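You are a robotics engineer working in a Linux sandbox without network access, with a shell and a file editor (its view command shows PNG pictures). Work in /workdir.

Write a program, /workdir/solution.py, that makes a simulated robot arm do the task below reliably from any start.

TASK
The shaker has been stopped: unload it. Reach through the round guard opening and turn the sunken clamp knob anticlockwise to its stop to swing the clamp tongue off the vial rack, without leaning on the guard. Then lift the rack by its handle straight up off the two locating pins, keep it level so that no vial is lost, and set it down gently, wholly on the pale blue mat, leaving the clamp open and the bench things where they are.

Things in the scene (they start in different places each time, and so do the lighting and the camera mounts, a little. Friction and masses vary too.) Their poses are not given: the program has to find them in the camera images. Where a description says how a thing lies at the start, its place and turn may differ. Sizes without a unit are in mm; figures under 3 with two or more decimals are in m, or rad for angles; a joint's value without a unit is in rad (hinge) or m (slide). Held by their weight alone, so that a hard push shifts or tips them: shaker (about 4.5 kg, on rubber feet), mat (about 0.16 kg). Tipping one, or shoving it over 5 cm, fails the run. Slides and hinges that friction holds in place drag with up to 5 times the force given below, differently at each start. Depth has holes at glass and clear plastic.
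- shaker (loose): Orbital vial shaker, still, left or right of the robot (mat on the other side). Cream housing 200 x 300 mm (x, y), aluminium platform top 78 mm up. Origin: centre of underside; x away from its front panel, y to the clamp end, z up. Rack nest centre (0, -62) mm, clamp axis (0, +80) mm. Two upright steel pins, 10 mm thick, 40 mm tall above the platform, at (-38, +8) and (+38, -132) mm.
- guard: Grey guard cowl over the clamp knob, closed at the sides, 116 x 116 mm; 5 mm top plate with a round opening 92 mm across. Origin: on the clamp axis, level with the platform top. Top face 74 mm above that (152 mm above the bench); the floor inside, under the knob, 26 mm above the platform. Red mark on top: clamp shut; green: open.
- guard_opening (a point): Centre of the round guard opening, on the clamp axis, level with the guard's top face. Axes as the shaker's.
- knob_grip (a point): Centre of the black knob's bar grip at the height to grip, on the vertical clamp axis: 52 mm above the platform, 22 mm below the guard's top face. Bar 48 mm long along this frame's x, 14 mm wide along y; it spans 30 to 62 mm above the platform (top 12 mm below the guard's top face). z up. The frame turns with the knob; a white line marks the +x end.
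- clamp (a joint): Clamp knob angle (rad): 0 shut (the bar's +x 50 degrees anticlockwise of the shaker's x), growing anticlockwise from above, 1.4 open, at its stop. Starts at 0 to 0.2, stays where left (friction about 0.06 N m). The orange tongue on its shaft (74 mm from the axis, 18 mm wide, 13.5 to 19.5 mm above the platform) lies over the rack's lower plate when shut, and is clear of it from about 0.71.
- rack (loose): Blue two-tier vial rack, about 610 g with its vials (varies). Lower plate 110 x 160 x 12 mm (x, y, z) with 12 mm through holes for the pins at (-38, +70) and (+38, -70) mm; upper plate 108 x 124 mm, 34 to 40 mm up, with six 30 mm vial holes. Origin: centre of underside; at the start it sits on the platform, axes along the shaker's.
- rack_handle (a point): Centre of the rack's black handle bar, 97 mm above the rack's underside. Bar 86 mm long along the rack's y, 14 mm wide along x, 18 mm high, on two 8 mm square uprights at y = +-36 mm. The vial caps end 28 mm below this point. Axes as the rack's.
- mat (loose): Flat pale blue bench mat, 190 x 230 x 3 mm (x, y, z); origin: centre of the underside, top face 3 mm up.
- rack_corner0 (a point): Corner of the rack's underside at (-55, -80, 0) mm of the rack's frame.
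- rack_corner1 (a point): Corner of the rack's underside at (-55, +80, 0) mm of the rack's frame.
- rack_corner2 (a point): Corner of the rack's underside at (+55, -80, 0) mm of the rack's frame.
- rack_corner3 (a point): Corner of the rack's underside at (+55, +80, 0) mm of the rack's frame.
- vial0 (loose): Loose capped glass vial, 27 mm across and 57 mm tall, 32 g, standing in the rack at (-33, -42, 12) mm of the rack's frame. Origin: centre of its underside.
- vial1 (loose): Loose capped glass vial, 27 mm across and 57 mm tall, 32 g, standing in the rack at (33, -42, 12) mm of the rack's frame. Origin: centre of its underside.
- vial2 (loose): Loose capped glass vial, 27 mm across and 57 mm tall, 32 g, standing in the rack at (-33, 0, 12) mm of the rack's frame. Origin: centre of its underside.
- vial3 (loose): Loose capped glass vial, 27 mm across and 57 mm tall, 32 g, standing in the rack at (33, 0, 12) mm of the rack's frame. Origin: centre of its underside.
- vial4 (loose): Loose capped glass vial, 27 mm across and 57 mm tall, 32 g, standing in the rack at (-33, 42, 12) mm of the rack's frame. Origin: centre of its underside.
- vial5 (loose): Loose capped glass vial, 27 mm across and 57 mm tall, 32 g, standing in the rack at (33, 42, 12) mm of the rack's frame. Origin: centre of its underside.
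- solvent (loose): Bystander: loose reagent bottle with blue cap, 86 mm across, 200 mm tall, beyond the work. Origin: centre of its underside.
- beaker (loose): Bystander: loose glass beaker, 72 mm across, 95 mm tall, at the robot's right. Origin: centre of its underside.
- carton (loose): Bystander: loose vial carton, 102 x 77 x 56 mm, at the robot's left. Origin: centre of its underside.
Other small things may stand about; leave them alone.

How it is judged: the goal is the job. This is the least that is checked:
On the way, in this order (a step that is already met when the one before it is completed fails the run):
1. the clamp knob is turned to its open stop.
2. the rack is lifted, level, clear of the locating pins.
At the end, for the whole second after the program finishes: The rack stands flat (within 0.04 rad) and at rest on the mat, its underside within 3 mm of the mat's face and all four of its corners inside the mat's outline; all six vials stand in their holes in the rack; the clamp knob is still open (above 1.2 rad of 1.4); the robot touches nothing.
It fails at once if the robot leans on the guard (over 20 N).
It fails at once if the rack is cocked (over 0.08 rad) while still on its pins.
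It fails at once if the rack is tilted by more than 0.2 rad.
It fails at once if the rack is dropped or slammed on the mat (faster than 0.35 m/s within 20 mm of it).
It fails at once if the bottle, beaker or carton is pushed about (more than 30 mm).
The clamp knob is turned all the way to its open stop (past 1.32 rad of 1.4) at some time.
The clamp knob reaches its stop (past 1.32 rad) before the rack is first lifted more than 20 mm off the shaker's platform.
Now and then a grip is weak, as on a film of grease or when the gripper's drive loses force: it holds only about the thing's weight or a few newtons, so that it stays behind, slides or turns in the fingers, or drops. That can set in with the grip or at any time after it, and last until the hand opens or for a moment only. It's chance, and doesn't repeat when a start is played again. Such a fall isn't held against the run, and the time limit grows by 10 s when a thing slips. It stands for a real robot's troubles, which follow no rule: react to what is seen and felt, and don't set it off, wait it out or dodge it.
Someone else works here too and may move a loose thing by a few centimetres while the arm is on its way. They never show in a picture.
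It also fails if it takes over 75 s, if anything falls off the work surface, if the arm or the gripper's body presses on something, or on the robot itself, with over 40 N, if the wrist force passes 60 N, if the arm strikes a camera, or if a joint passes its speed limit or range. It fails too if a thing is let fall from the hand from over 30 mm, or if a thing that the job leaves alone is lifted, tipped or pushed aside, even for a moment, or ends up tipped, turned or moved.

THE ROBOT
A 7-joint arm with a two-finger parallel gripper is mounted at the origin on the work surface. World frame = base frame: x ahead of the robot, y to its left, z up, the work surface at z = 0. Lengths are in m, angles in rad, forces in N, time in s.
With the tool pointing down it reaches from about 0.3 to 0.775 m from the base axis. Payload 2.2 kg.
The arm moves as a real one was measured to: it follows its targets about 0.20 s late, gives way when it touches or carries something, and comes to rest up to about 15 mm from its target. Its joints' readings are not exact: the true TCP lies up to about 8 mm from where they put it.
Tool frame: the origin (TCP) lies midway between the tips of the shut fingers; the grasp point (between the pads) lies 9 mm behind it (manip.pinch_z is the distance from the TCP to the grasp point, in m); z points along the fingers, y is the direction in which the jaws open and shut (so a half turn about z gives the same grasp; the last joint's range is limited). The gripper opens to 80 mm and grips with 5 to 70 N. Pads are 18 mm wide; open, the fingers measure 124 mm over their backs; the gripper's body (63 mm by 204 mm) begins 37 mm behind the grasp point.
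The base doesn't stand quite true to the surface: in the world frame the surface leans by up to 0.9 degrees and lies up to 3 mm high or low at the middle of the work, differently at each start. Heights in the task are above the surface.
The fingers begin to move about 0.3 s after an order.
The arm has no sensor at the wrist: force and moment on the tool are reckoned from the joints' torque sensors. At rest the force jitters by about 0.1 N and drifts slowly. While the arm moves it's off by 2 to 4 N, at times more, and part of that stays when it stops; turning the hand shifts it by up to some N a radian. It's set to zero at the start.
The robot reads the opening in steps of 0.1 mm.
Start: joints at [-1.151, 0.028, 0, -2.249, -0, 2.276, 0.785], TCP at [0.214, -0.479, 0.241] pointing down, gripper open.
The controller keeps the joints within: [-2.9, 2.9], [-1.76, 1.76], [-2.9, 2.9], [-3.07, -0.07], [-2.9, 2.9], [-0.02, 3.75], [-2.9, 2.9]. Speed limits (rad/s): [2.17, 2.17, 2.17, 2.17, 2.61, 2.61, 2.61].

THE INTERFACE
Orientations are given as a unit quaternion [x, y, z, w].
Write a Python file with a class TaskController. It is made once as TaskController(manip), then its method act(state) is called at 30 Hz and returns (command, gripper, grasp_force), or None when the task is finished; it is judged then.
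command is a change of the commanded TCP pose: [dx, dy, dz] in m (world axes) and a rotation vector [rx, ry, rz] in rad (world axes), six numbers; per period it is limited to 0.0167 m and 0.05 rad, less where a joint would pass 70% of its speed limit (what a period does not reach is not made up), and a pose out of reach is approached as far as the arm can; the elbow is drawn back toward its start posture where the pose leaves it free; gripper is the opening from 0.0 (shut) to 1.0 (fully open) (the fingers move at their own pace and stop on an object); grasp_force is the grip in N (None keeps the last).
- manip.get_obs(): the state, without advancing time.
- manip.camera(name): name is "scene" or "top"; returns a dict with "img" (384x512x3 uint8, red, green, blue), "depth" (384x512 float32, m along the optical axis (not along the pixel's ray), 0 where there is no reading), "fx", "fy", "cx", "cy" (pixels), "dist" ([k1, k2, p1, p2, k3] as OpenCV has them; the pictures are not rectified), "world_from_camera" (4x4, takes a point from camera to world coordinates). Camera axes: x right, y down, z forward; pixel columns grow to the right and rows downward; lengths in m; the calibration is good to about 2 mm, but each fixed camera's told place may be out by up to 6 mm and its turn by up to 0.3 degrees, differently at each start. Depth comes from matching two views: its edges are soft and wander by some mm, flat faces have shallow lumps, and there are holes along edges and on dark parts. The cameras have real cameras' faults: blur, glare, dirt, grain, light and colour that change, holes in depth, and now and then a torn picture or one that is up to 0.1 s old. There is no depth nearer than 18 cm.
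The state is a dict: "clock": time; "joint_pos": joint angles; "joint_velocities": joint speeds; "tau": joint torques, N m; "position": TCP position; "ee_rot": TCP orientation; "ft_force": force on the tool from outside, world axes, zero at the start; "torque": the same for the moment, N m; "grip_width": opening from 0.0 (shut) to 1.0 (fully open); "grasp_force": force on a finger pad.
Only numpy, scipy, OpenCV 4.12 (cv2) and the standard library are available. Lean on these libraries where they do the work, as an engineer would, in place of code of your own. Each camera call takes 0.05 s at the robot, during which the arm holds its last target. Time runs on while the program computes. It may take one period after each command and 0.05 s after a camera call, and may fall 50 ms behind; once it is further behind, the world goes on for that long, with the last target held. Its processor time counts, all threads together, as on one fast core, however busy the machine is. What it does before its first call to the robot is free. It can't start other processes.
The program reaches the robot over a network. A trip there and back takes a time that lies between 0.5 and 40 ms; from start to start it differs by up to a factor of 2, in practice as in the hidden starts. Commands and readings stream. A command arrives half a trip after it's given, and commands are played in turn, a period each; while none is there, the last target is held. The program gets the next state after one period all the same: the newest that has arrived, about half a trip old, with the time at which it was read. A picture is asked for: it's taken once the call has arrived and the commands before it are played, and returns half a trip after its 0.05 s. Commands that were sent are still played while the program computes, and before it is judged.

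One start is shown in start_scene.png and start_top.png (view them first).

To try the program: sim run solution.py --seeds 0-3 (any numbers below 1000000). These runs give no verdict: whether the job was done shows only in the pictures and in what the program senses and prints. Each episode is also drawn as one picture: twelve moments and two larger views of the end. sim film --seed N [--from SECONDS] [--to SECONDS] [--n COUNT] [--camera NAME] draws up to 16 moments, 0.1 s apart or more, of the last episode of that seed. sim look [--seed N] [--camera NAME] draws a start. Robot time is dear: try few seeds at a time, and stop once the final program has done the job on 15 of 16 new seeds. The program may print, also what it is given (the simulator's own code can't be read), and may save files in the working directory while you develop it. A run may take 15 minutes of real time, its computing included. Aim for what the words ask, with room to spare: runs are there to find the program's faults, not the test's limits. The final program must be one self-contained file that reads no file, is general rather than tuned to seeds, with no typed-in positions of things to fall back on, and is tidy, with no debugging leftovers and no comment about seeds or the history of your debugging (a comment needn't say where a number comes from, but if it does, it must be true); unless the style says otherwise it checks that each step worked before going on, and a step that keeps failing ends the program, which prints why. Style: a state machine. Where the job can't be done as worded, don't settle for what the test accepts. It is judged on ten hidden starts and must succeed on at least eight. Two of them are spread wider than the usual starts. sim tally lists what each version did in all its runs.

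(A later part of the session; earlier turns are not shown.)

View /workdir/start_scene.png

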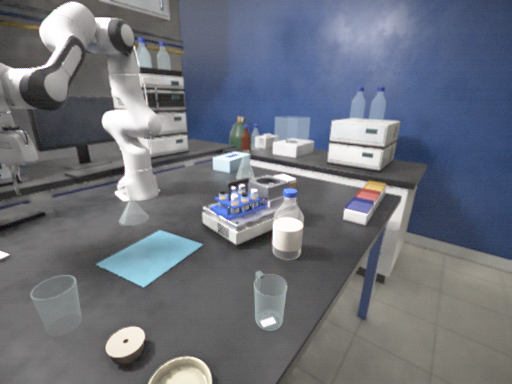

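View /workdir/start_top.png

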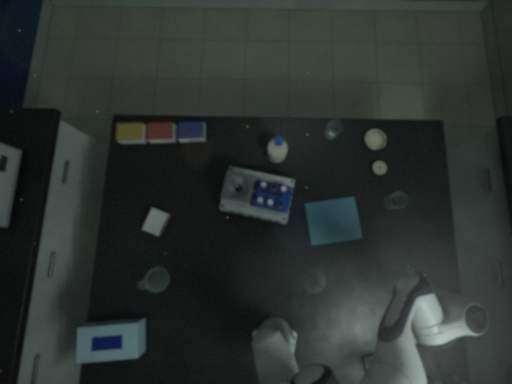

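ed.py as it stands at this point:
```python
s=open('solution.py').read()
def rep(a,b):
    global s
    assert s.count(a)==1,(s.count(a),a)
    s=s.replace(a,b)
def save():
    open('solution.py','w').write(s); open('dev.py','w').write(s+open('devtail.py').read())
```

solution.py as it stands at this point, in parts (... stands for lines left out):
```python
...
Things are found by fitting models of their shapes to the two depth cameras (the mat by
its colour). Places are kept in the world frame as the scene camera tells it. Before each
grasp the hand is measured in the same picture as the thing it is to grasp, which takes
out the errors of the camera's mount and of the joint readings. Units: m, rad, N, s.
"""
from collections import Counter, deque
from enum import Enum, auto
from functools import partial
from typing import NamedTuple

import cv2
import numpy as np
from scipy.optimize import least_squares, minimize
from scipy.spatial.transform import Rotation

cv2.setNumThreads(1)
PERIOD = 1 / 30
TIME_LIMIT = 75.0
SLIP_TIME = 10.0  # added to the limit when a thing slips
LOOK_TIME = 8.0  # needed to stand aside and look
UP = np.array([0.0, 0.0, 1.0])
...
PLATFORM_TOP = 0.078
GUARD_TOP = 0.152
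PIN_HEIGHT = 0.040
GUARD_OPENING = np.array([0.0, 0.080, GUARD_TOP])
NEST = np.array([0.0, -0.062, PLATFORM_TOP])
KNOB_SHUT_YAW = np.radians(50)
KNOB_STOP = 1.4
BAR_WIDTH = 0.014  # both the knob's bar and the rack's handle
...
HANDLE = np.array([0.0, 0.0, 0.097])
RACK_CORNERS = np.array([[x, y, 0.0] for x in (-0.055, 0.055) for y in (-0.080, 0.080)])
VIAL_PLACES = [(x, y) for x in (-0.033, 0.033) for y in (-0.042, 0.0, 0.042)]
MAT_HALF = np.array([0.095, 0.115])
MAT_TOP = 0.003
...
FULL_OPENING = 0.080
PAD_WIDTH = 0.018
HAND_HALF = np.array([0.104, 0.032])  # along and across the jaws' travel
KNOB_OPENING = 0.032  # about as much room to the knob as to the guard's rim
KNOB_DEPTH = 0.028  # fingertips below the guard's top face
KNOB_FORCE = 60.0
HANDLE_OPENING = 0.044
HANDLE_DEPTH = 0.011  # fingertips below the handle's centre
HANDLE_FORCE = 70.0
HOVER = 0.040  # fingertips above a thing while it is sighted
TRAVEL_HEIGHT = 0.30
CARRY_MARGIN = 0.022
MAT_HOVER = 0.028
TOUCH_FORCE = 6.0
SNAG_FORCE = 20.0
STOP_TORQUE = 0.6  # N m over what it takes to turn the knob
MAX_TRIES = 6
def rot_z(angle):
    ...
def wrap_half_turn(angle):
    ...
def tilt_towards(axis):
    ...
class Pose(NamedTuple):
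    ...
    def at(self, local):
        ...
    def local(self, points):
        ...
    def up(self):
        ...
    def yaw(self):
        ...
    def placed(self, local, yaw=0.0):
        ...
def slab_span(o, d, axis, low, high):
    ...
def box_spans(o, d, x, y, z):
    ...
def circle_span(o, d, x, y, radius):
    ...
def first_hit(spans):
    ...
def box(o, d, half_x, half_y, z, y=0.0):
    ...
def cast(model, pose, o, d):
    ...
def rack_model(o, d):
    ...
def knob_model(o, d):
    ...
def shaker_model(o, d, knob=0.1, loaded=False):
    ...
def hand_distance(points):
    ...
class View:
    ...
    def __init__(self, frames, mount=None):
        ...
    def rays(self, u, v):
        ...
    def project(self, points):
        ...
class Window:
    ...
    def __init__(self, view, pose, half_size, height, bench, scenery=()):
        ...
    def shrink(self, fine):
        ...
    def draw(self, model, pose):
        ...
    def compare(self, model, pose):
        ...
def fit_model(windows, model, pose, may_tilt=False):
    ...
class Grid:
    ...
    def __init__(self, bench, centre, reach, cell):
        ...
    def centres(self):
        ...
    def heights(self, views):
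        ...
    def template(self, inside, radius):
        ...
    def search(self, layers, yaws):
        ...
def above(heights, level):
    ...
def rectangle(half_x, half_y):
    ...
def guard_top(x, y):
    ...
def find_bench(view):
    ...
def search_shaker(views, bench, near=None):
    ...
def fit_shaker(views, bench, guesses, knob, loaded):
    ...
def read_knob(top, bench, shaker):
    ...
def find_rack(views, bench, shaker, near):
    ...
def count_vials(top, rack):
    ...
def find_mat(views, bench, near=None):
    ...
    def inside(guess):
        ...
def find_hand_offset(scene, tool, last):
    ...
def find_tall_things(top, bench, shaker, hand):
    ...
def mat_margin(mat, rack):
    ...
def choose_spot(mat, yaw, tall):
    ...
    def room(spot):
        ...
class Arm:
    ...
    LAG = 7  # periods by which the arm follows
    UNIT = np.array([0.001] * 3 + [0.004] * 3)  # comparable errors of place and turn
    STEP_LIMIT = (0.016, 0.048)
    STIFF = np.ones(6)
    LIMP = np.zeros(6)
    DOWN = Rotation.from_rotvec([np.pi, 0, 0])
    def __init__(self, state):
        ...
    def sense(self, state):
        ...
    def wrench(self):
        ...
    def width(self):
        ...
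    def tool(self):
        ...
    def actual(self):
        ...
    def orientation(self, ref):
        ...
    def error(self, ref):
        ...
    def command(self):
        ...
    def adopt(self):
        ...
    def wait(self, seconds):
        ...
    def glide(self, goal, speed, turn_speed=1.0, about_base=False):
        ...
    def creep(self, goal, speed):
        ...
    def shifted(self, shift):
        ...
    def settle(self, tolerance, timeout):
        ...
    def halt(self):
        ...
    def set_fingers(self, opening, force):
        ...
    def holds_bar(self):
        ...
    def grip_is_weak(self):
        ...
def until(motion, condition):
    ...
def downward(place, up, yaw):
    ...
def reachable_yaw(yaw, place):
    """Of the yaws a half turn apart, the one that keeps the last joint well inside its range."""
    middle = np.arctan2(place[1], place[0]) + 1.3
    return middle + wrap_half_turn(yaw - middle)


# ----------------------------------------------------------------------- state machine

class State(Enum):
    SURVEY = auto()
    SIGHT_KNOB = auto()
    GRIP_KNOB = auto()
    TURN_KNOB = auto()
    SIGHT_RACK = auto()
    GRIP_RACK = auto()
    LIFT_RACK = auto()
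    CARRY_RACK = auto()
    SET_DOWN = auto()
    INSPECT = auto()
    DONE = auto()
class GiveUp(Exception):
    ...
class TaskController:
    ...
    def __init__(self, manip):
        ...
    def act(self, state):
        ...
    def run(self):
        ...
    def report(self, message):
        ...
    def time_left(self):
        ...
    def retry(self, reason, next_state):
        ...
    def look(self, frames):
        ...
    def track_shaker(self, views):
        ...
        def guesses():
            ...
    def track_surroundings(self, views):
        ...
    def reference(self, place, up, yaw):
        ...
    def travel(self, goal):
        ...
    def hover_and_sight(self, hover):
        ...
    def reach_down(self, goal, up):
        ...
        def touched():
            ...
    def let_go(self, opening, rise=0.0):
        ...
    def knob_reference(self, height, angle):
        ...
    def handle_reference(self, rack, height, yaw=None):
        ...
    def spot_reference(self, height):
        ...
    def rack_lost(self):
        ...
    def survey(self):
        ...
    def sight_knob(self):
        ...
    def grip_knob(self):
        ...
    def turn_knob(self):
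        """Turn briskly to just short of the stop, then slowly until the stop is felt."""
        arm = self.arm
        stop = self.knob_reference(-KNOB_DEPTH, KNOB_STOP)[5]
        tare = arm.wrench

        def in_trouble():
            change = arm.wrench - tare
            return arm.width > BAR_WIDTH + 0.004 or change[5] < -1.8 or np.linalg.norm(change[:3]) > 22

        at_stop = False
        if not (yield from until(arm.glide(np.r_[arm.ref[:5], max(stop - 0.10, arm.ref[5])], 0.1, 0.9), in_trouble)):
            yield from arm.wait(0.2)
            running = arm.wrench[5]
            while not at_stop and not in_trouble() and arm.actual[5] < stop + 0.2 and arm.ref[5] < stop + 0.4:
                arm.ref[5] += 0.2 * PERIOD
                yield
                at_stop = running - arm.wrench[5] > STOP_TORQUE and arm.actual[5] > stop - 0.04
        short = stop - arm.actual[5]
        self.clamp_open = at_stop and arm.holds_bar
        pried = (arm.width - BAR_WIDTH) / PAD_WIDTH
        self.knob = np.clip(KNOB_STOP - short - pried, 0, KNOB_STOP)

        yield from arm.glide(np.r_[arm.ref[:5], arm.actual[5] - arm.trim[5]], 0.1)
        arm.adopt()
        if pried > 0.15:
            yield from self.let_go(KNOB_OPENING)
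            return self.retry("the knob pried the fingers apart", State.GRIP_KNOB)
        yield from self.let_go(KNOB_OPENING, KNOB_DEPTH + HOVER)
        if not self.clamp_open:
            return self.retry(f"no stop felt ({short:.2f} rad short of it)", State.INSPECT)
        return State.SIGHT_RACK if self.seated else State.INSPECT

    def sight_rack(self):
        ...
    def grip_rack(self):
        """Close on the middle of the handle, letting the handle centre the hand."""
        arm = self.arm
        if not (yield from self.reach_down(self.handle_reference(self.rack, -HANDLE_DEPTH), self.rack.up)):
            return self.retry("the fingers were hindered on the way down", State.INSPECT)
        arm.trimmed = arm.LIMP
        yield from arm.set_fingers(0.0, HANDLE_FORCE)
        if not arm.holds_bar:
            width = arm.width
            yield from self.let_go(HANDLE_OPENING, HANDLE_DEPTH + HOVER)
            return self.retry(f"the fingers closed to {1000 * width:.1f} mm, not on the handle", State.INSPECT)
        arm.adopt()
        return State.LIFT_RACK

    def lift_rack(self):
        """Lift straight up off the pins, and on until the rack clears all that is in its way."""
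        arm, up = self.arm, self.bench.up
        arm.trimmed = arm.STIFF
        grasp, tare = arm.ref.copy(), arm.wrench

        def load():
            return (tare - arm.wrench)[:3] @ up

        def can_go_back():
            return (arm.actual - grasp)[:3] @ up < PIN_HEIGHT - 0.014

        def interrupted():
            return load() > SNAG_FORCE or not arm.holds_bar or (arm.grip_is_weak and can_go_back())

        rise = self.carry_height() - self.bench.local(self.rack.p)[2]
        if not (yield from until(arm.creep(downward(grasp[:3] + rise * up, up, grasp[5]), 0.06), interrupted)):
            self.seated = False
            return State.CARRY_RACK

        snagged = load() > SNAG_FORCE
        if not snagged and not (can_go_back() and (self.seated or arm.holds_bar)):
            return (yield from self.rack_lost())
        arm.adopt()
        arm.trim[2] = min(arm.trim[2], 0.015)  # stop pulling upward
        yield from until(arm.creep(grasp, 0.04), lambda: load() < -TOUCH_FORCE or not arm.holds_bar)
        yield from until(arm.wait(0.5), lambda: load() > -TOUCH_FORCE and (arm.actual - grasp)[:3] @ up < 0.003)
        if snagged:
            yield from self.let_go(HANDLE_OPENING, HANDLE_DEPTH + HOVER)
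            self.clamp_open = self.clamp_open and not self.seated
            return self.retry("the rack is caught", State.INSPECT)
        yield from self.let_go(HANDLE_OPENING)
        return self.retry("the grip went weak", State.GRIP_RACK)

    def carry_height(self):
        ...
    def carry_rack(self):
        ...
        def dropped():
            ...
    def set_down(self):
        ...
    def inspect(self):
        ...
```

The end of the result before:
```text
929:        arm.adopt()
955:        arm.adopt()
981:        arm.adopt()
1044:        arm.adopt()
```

```bash
cd /workdir; python3 - <<'E'
from ed import *
rep('''        grasp, tare = arm.ref.copy(), arm.wrench

        def load():''','''        grasp, trim, tare = arm.ref.copy(), arm.trim.copy(), arm.wrench

        def load():''')
rep('''        arm.adopt()
        arm.trim[2] = min(arm.trim[2], 0.015)  # stop pulling upward
        yield from until(arm.creep(grasp, 0.04), lambda: load() < -TOUCH_FORCE or not arm.holds_bar)
        yield from until(arm.wait(0.5), lambda: load() > -TOUCH_FORCE and (arm.actual - grasp)[:3] @ up < 0.003)
''','''        arm.adopt()
        arm.trim = trim
        yield from until(chain(arm.creep(grasp, 0.04), arm.wait(0.3)),
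                         lambda: load() < -TOUCH_FORCE or not arm.holds_bar)
''')
rep("from functools import partial\n","from functools import partial\nfrom itertools import chain\n")
save()
E
wc solution.py; grep -c "^def \|^class " solution.py; grep "^def \|^class " solution.py | sort | uniq -d
cat > inj.py <<'E'

_B2=TaskController
PLAN={'598':('LIFT_RACK',1.75),'423':('CARRY_RACK',2.4),'496':('CARRY_RACK',0.9),'453':('CARRY_RACK',1.0)}
class TaskController(_B2):
    t0=None; fired=None
    def inject(s,st,r):
        if s.tag is None: return r
        name,dt=PLAN[s.tag[:3]]
        if s.state.name==name and s.t0 is None: s.t0=st['clock']
        if s.t0 and s.t0+dt-.3<st['clock']<s.t0+dt-.1:
            if not s.fired: print('INJECT',st['clock'],st['position']); s.fired=1
            return r[0],.22,r[2]
        return r
E
cat dev.py inj.py > dev2.py; sim run dev2.py --seeds 0,1,6,7 | cut -c1-230
```

```text
 1089  5708 48954 solution.py
39
seed 0: ran (56.18 s, 2.12 s of it while the program computed)
  peaks (forces smoothed over 0.04 s; joint_speed as a share of its limit): {'wrist_N': 8.26, 'joint_speed': 0.38}
  printed:
    tag 598_116
      0.0 SIGHT_KNOB off [0. 0. 0.] shk [598.2 116.9  11.8] -0.249 mat [ 521.2 -247.5] 0.14 tipK [-227.3 -608.    58.9] w 80.0 f 0 knob 0.100 [0.97, 0.96]
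      7.5 GRIP_KNOB  off [-2.5 -2.5  2.9] shk [598.  116.9  12.2] -0.248 mat [ 521.2 -247.5] 0.14 tipK [ 0.6  0.2 40.9] w 31.9 f 0 knob 0.100 [0.96]
     10.9 TURN_KNOB  off [-2.5 -2.5  2.9] shk [598.  116.9  12.2] -0.248 mat [ 521.2 -247.5] 0.14 tipK [  0.7  -0.2 -30.4] w 14.0 f 57 knob 0.100 []
     17.0 SIGHT_RACK off [-2.5 -2.5  2.9] shk [598.  116.9  12.2] -0.248 mat [ 521.2 -247.5] 0.14 tipK [ 3.6 -0.3 34.1] w 31.9 f 0 knob 1.400 []
     21.3 GRIP_RACK  off [-3.  -0.6  3.1] shk [598.2 116.6  12. ] -0.246 mat [ 519.5 -248.6] 0.14 tipK [ 1.3  0.1 39.3] w 44.0 f 0 knob 1.400 [0.95]
     23.7 LIFT_RACK  off [-3.  -0.6  3.1] shk [598.2 116.6  12. ] -0.246 mat [ 519.5 -248.6] 0.14 tipK [  0.8  -0.  -13. ] w 13.5 f 70 knob 1.400 []
    INJECT 25.1917 [0.6 0.1 0.2]
    [ 27.7 s] LIFT_RACK: the rack slipped out of the fingers; trying again
     27.7 INSPECT    off [-3.  -0.6  3.1] shk [598.2 116.6  12. ] -0.246 mat [ 519.5 -248.6] 0.14 tipK [ -2.2  -1.3 174. ] w 44.0 f 0 knob 1.400 []
     29.8 SIGHT_RACK off [-3.  -0.6  3.1] shk [598.3 116.7  12.9] -0.247 mat [ 520.9 -249.8] 0.13 tipK [-282.9    5.   134.9] w 44.0 f 0 knob 1.400 [0.83, 0.83, 0.8, 0.94, 0.94]
     35.4 GRIP_RACK  off [-2.3 -1.8  3. ] shk [598.3 116.7  11.8] -0.245 mat [ 519.4 -248.8] 0.14 tipK [-0.2 -0.1 40.5] w 44.0 f 0 knob 1.400 [0.95]
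     39.8 LIFT_RACK  off [-2.3 -1.8  3. ] shk [598.3 116.7  11.8] -0.245 mat [ 519.4 -248.8] 0.14 tipK [  0.5  -0.4 -10.9] w 13.6 f 70 knob 1.400 []
     42.6 CARRY_RACK off [-2.3 -1.8  3. ] shk [598.3 116.7  11.8] -0.245 mat [ 519.4 -248.8] 0.14 tipK [ 1.3 -0.2 84. ] w 13.5 f 70 knob 1.400 []
     46.4 SET_DOWN   off [-2.3 -1.8  3. ] shk [598.3 116.7  11.8] -0.245 mat [ 524.  -248.2] 0.12 tipK [  14.6 -311.5  -65. ] w 13.5 f 70 knob 1.400 []
     50.9 INSPECT    off [-2.3 -1.8  3. ] shk [598.3 116.7  11.8] -0.245 mat [ 524.  -248.2] 0.12 tipK [-1.7 -2.  39.3] w 44.0 f 0 knob 1.400 []
    [ 53.8 s] DONE: done: the rack stands on the mat and the clamp is open
     53.8 DONE       off [-2.3 -1.8  3. ] shk [598.3 116.7  12.1] -0.248 mat [ 520.6 -248.4] 0.14 tipK [-298.8  -96.   194.7] w 44.0 f 0 knob 1.400 [0.97, 0.94, 0.21, 0.15]
    rack in mat [ 5.   1.6 -0.7] margin 30.8
seed 1: ran (75.0 s, 4.33 s of it while the program computed)
  peaks (forces smoothed over 0.04 s; joint_speed as a share of its limit): {'wrist_N': 7.92, 'joint_speed': 0.46}
  printed:
    tag 423_-299
      0.0 SIGHT_KNOB off [0. 0. 0.] shk [ 423.2 -299.5   -1.3] 0.223 mat [600.6 314.7] -0.06 tipK [-246.4  -65.9   64.7] w 80.0 f 0 knob 0.100 [0.97, 0.97]
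      7.5 GRIP_KNOB  off [-6.3  1.  -7.9] shk [ 423.2 -299.6   -1.3] 0.223 mat [600.6 314.7] -0.06 tipK [-0.1 -0.2 39.3] w 31.9 f 0 knob 0.100 [0.96]
     10.4 TURN_KNOB  off [-6.3  1.  -7.9] shk [ 423.2 -299.6   -1.3] 0.223 mat [600.6 314.7] -0.06 tipK [ -0.2   0.1 -30.9] w 13.9 f 57 knob 0.100 []
     16.6 SIGHT_RACK off [-6.3  1.  -7.9] shk [ 423.2 -299.6   -1.3] 0.223 mat [600.6 314.7] -0.06 tipK [-0.8 -0.8 34.2] w 31.9 f 0 knob 1.400 []
     21.0 GRIP_RACK  off [-5.1  2.4 -8. ] shk [ 423.3 -299.6   -1.2] 0.221 mat [602.7 307.7] -0.05 tipK [-0.8  1.3 40. ] w 44.0 f 0 knob 1.400 [0.96]
     23.7 LIFT_RACK  off [-5.1  2.4 -8. ] shk [ 423.3 -299.6   -1.2] 0.221 mat [602.7 307.7] -0.05 tipK [ -0.   -0.2 -13.6] w 13.5 f 70 knob 1.400 []
     25.9 CARRY_RACK off [-5.1  2.4 -8. ] shk [ 423.3 -299.6   -1.2] 0.221 mat [602.7 307.7] -0.05 tipK [-0.4 -0.7 76.5] w 13.5 f 70 knob 1.400 []
    INJECT 27.9917 [0.5 0.  0.3]
    [ 30.8 s] CARRY_RACK: the rack slipped out of the fingers; trying again
     30.8 INSPECT    off [-5.1  2.4 -8. ] shk [ 423.3 -299.6   -1.2] 0.221 mat [602.7 307.7] -0.05 tipK [ -3.3   2.  199.6] w 44.0 f 0 knob 1.400 []
     32.8 SIGHT_RACK off [-5.1  2.4 -8. ] shk [ 423.3 -299.5   -1.2] 0.225 mat [602.6 310.2] -0.06 tipK [ 21.7 540.6 138.5] w 44.0 f 0 knob 1.400 [0.97, 0.79, 0.23, 0.18]
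     38.4 GRIP_RACK  off [-6.6  0.7 -8. ] shk [ 423.2 -299.5   -1.3] 0.226 mat [603.7 309.9] -0.05 tipK [ 0.7  0.3 37.8] w 44.0 f 0 knob 1.400 [0.97]
     41.4 LIFT_RACK  off [-6.6  0.7 -8. ] shk [ 423.2 -299.5   -1.3] 0.226 mat [603.7 309.9] -0.05 tipK [  0.    0.1 -14.3] w 13.5 f 69 knob 1.400 []
     45.1 CARRY_RACK off [-6.6  0.7 -8. ] shk [ 423.2 -299.5   -1.3] 0.226 mat [603.7 309.9] -0.05 tipK [ -0.2   0.1 156. ] w 13.5 f 69 knob 1.400 []
     48.3 SET_DOWN   off [-6.6  0.7 -8. ] shk [ 423.2 -299.5   -1.3] 0.226 mat [602.  306.2] -0.07 tipK [ 58.4 156.5  13.9] w 13.5 f 69 knob 1.400 []
     52.7 INSPECT    off [-6.6  0.7 -8. ] shk [ 423.2 -299.5   -1.3] 0.226 mat [602.  306.2] -0.07 tipK [-5.5  0.6 36.4] w 44.0 f 0 knob 1.400 []
    [ 55.7 s] INSPECT: only 3 vials are seen in the rack; trying again
    [ 59.1 s] INSPECT: only 3 vials are seen in the rack; trying again
    [ 62.4 s] INSPECT: only 3 vials are seen in the rack; trying again
    [ 65.8 s] INSPECT: only 3 vials are seen in the rack; trying again
    [ 69.2 s] INSPECT: only 3 vials are seen in the rack; trying again
    [ 72.6 s] INSPECT: giving up: only 3 vials are seen in the rack (failure 6 of this step)
     72.6 INSPECT    off [-6.6  0.7 -8. ] shk [ 423.2 -299.7   -1.3] 0.224 mat [602.1 307.9] -0.06 tipK [-128.  -359.2  192.8] w 44.0 f 0 knob 1.400 [0.97, 0.78, 0.25, 0.22, 0.97, 0.79, 0.22, 0.18, 0.97, 0.77, 0.26, 0.19, 0.96, 0.
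    rack in mat [ 1.3 -3.4  1. ] margin 29.4
seed 6: stopped at 75.00 s: out of time (75.0 s, 4.08 s of it while the program computed)
  peaks (forces smoothed over 0.04 s; joint_speed as a share of its limit): {'wrist_N': 7.64, 'joint_speed': 0.34}
  printed:
    tag 496_199
      0.0 SIGHT_KNOB off [0. 0. 0.] shk [496.6 199.6   3.3] -0.065 mat [ 590.9 -151.2] -0.10 tipK [-239.9 -633.1   62. ] w 80.0 f 0 knob 0.100 [0.96, 0.95]
      7.7 GRIP_KNOB  off [-7.5  3.8 -1.3] shk [497.  199.5   3.3] -0.063 mat [ 590.9 -151.2] -0.10 tipK [ 0.  -0.5 40.7] w 31.9 f 0 knob 0.100 [0.94]
     10.8 TURN_KNOB  off [-7.5  3.8 -1.3] shk [497.  199.5   3.3] -0.063 mat [ 590.9 -151.2] -0.10 tipK [ -1.8   2.3 -31.8] w 13.6 f 60 knob 0.100 []
     16.7 SIGHT_RACK off [-7.5  3.8 -1.3] shk [497.  199.5   3.3] -0.063 mat [ 590.9 -151.2] -0.10 tipK [ 0.5  2.5 35.2] w 31.9 f 0 knob 1.400 []
     21.0 GRIP_RACK  off [-7.2  3.2 -3.9] shk [496.3 199.4   3.7] -0.065 mat [ 590.5 -149.9] -0.10 tipK [ 0.4  0.7 39.7] w 44.0 f 0 knob 1.400 [0.94]
     23.4 LIFT_RACK  off [-7.2  3.2 -3.9] shk [496.3 199.4   3.7] -0.065 mat [ 590.5 -149.9] -0.10 tipK [  0.3  -0.5 -14.1] w 13.5 f 70 knob 1.400 []
     25.6 CARRY_RACK off [-7.2  3.2 -3.9] shk [496.3 199.4   3.7] -0.065 mat [ 590.5 -149.9] -0.10 tipK [ 0.5 -0.2 79.2] w 13.5 f 70 knob 1.400 []
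    INJECT 26.2167 [0.5 0.1 0.3]
    [ 29.1 s] CARRY_RACK: the rack slipped out of the fingers; trying again
     29.1 INSPECT    off [-7.2  3.2 -3.9] shk [496.3 199.4   3.7] -0.065 mat [ 590.5 -149.9] -0.10 tipK [ -5.2   4.  201. ] w 44.0 f 0 knob 1.400 []
     31.1 SIGHT_RACK off [-7.2  3.2 -3.9] shk [496.3 199.3   3.5] -0.066 mat [ 591.6 -150.1] -0.09 tipK [-122.  -547.7  140.7] w 44.0 f 0 knob 1.400 [0.95, 0.78, 0.21, 0.16]
     37.2 GRIP_RACK  off [-6.4  3.4 -4. ] shk [496.6 199.5   3.6] -0.064 mat [ 591.9 -150.8] -0.10 tipK [-0.3 -0.1 40.9] w 44.0 f 0 knob 1.400 [0.93]
     40.5 LIFT_RACK  off [-6.4  3.4 -4. ] shk [496.6 199.5   3.6] -0.064 mat [ 591.9 -150.8] -0.10 tipK [  2.3  -0.3 -13.2] w 13.5 f 70 knob 1.400 []
     46.1 CARRY_RACK off [-6.4  3.4 -4. ] shk [496.6 199.5   3.6] -0.064 mat [ 591.9 -150.8] -0.10 tipK [  2.4  -0.4 156.5] w 13.5 f 70 knob 1.400 []
     49.0 SET_DOWN   off [-6.4  3.4 -4. ] shk [496.6 199.5   3.6] -0.064 mat [ 594.3 -150.2] -0.10 tipK [  5.8 -81.5  10.3] w 13.5 f 70 knob 1.400 []
     53.8 INSPECT    off [-6.4  3.4 -4. ] shk [496.6 199.5   3.6] -0.064 mat [ 594.3 -150.2] -0.10 tipK [-6.3  4.  34.6] w 44.0 f 0 knob 1.400 []
    [ 56.7 s] INSPECT: only 2 vials are seen in the rack; trying again
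    [ 60.2 s] INSPECT: only 2 vials are seen in the rack; trying again
    [ 63.7 s] INSPECT: only 2 vials are seen in the rack; trying again
    [ 67.2 s] INSPECT: only 2 vials are seen in the rack; trying again
    [ 70.5 s] INSPECT: only 2 vials are seen in the rack; trying again
    [ 74.0 s] INSPECT: giving up: only 2 vials are seen in the rack (failure 6 of this step)
     74.0 INSPECT    off [-6.4  3.4 -4. ] shk [496.3 199.5   3.4] -0.064 mat [ 591.7 -150. ] -0.10 tipK [-206.2  274.6  194.6] w 44.0 f 0 knob 1.400 [0.96, 0.77, 0.2, 0.14, 0.95, 0.78, 0.21, 0.16, 0.96, 0.78, 0.19, 0.15, 0.95, 0.7
    rack in mat [ 3.9  0.6 -0.7] margin 33.3
seed 7: stopped at 73.25 s: the arm or the gripper's body pressed on something with over 40 N (gripper body/arm wrist3 on vial0_c1) (73.25 s, 4.76 s of it while the program computed)
  peaks (forces smoothed over 0.04 s; joint_speed as a share of its limit): {'wrist_N': 32.88, 'joint_speed': 0.41}
  printed:
    tag 453_-258
      0.0 SIGHT_KNOB off [0. 0. 0.] shk [ 453.4 -258.4   -1. ] -0.144 mat [498.5 327. ] 0.20 tipK [-205.  -187.4   70.2] w 80.0 f 0 knob 0.100 [0.97, 0.97]
      7.5 GRIP_KNOB  off [-4.9  3.7 -2.4] shk [ 453.6 -258.4   -1. ] -0.143 mat [498.5 327. ] 0.20 tipK [ 0.1 -0.3 40.6] w 31.9 f 0 knob 0.100 [0.96]
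     10.3 TURN_KNOB  off [-4.9  3.7 -2.4] shk [ 453.6 -258.4   -1. ] -0.143 mat [498.5 327. ] 0.20 tipK [  0.1  -0.2 -30.6] w 14.0 f 56 knob 0.100 []
     16.4 SIGHT_RACK off [-4.9  3.7 -2.4] shk [ 453.6 -258.4   -1. ] -0.143 mat [498.5 327. ] 0.20 tipK [ 0.6 -0.7 34.1] w 31.9 f 0 knob 1.400 []
     20.8 GRIP_RACK  off [-3.9  4.8 -3.1] shk [ 453.4 -258.4   -0.8] -0.142 mat [498.7 329.3] 0.20 tipK [-2.3  1.2 39.9] w 44.0 f 0 knob 1.400 [0.97]
     23.4 LIFT_RACK  off [-3.9  4.8 -3.1] shk [ 453.4 -258.4   -0.8] -0.142 mat [498.7 329.3] 0.20 tipK [  0.9  -0.4 -13.6] w 13.5 f 70 knob 1.400 []
     25.6 CARRY_RACK off [-3.9  4.8 -3.1] shk [ 453.4 -258.4   -0.8] -0.142 mat [498.7 329.3] 0.20 tipK [ 1.1 -0.7 78.6] w 13.5 f 70 knob 1.400 []
    INJECT 26.3083 [ 0.5 -0.3  0.3]
    [ 29.0 s] CARRY_RACK: the rack slipped out of the fingers; trying again
     29.0 INSPECT    off [-3.9  4.8 -3.1] shk [ 453.4 -258.4   -0.8] -0.142 mat [498.7 329.3] 0.20 tipK [ -1.4   1.5 198.7] w 44.0 f 0 knob 1.400 []
     31.0 SIGHT_RACK off [-3.9  4.8 -3.1] shk [ 453.4 -258.6   -0.6] -0.141 mat [498.7 329.2] 0.20 tipK [-188.  -205.6  147.6] w 44.0 f 0 knob 1.400 [0.91, 0.97, 0.3, 0.35]
     37.5 GRIP_RACK  off [-4.9  5.3 -3.1] shk [ 453.3 -258.6   -0.4] -0.142 mat [498.7 329.2] 0.20 tipK [ 0.3  1.  39. ] w 44.0 f 0 knob 1.400 [0.9, 0.9]
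    [ 40.0 s] GRIP_RACK: the fingers were hindered on the way down; trying again
     40.0 INSPECT    off [-4.9  5.3 -3.1] shk [ 453.3 -258.6   -0.4] -0.142 mat [498.7 329.2] 0.20 tipK [-0.   3.8 50.7] w 44.0 f 0 knob 1.400 []
     42.8 SIGHT_RACK off [-4.9  5.3 -3.1] shk [ 453.5 -258.5   -0.5] -0.143 mat [498.7 329.2] 0.20 tipK [-296.9 -276.2  147.4] w 44.0 f 0 knob 1.400 [0.91, 0.96, 0.19, 0.31]
     49.2 GRIP_RACK  off [-3.7  5.7 -3.1] shk [ 453.3 -258.6   -0.6] -0.142 mat [498.6 329.3] 0.20 tipK [ 0.4  0.4 40.1] w 44.0 f 0 knob 1.400 [0.9]
    [ 51.9 s] GRIP_RACK: the fingers were hindered on the way down; trying again
     51.9 INSPECT    off [-3.7  5.7 -3.1] shk [ 453.3 -258.6   -0.6] -0.142 mat [498.6 329.3] 0.20 tipK [ 1.4  1.2 51.7] w 44.0 f 0 knob 1.400 []
    [ 54.7 s] INSPECT: no upright rack can be made out; trying again
     58.1 SIGHT_RACK off [-3.7  5.7 -3.1] shk [ 453.4 -258.7   -0.5] -0.142 mat [498.7 329.3] 0.20 tipK [-35.  123.7 144.6] w 44.0 f 0 knob 1.400 [0.91, 0.0, 0.3, 0.32, 0.93, 0.97, 0.14, 0.26]
     64.4 GRIP_RACK  off [-4.3  5.1 -3.1] shk [ 453.3 -258.3   -0.5] -0.143 mat [498.5 329.3] 0.20 tipK [ 0.3  0.1 40.8] w 44.0 f 0 knob 1.400 [0.91]
    [ 66.7 s] GRIP_RACK: the fingers were hindered on the way down; trying again
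     66.7 INSPECT    off [-4.3  5.1 -3.1] shk [ 453.3 -258.3   -0.5] -0.143 mat [498.5 329.3] 0.20 tipK [-0.8 -1.8 47.7] w 44.0 f 0 knob 1.400 []
     69.5 SIGHT_RACK off [-4.3  5.1 -3.1] shk [ 453.3 -258.8   -0.6] -0.141 mat [498.6 329.3] 0.20 tipK [-47.9 119.6 142.5] w 44.0 f 0 knob 1.400 [0.92, 0.99, 0.16, 0.28]
seed 0 drawn, picture: /workdir/pics/film_22_0.png
seed 1 drawn, picture: /workdir/pics/film_22_1.png
seed 6 drawn, picture: /workdir/pics/film_22_6.png
seed 7 drawn, picture: /workdir/pics/film_22_7.png
4 run
```

View /workdir/pics/film_22_1.png

View /workdir/pics/film_22_7.png

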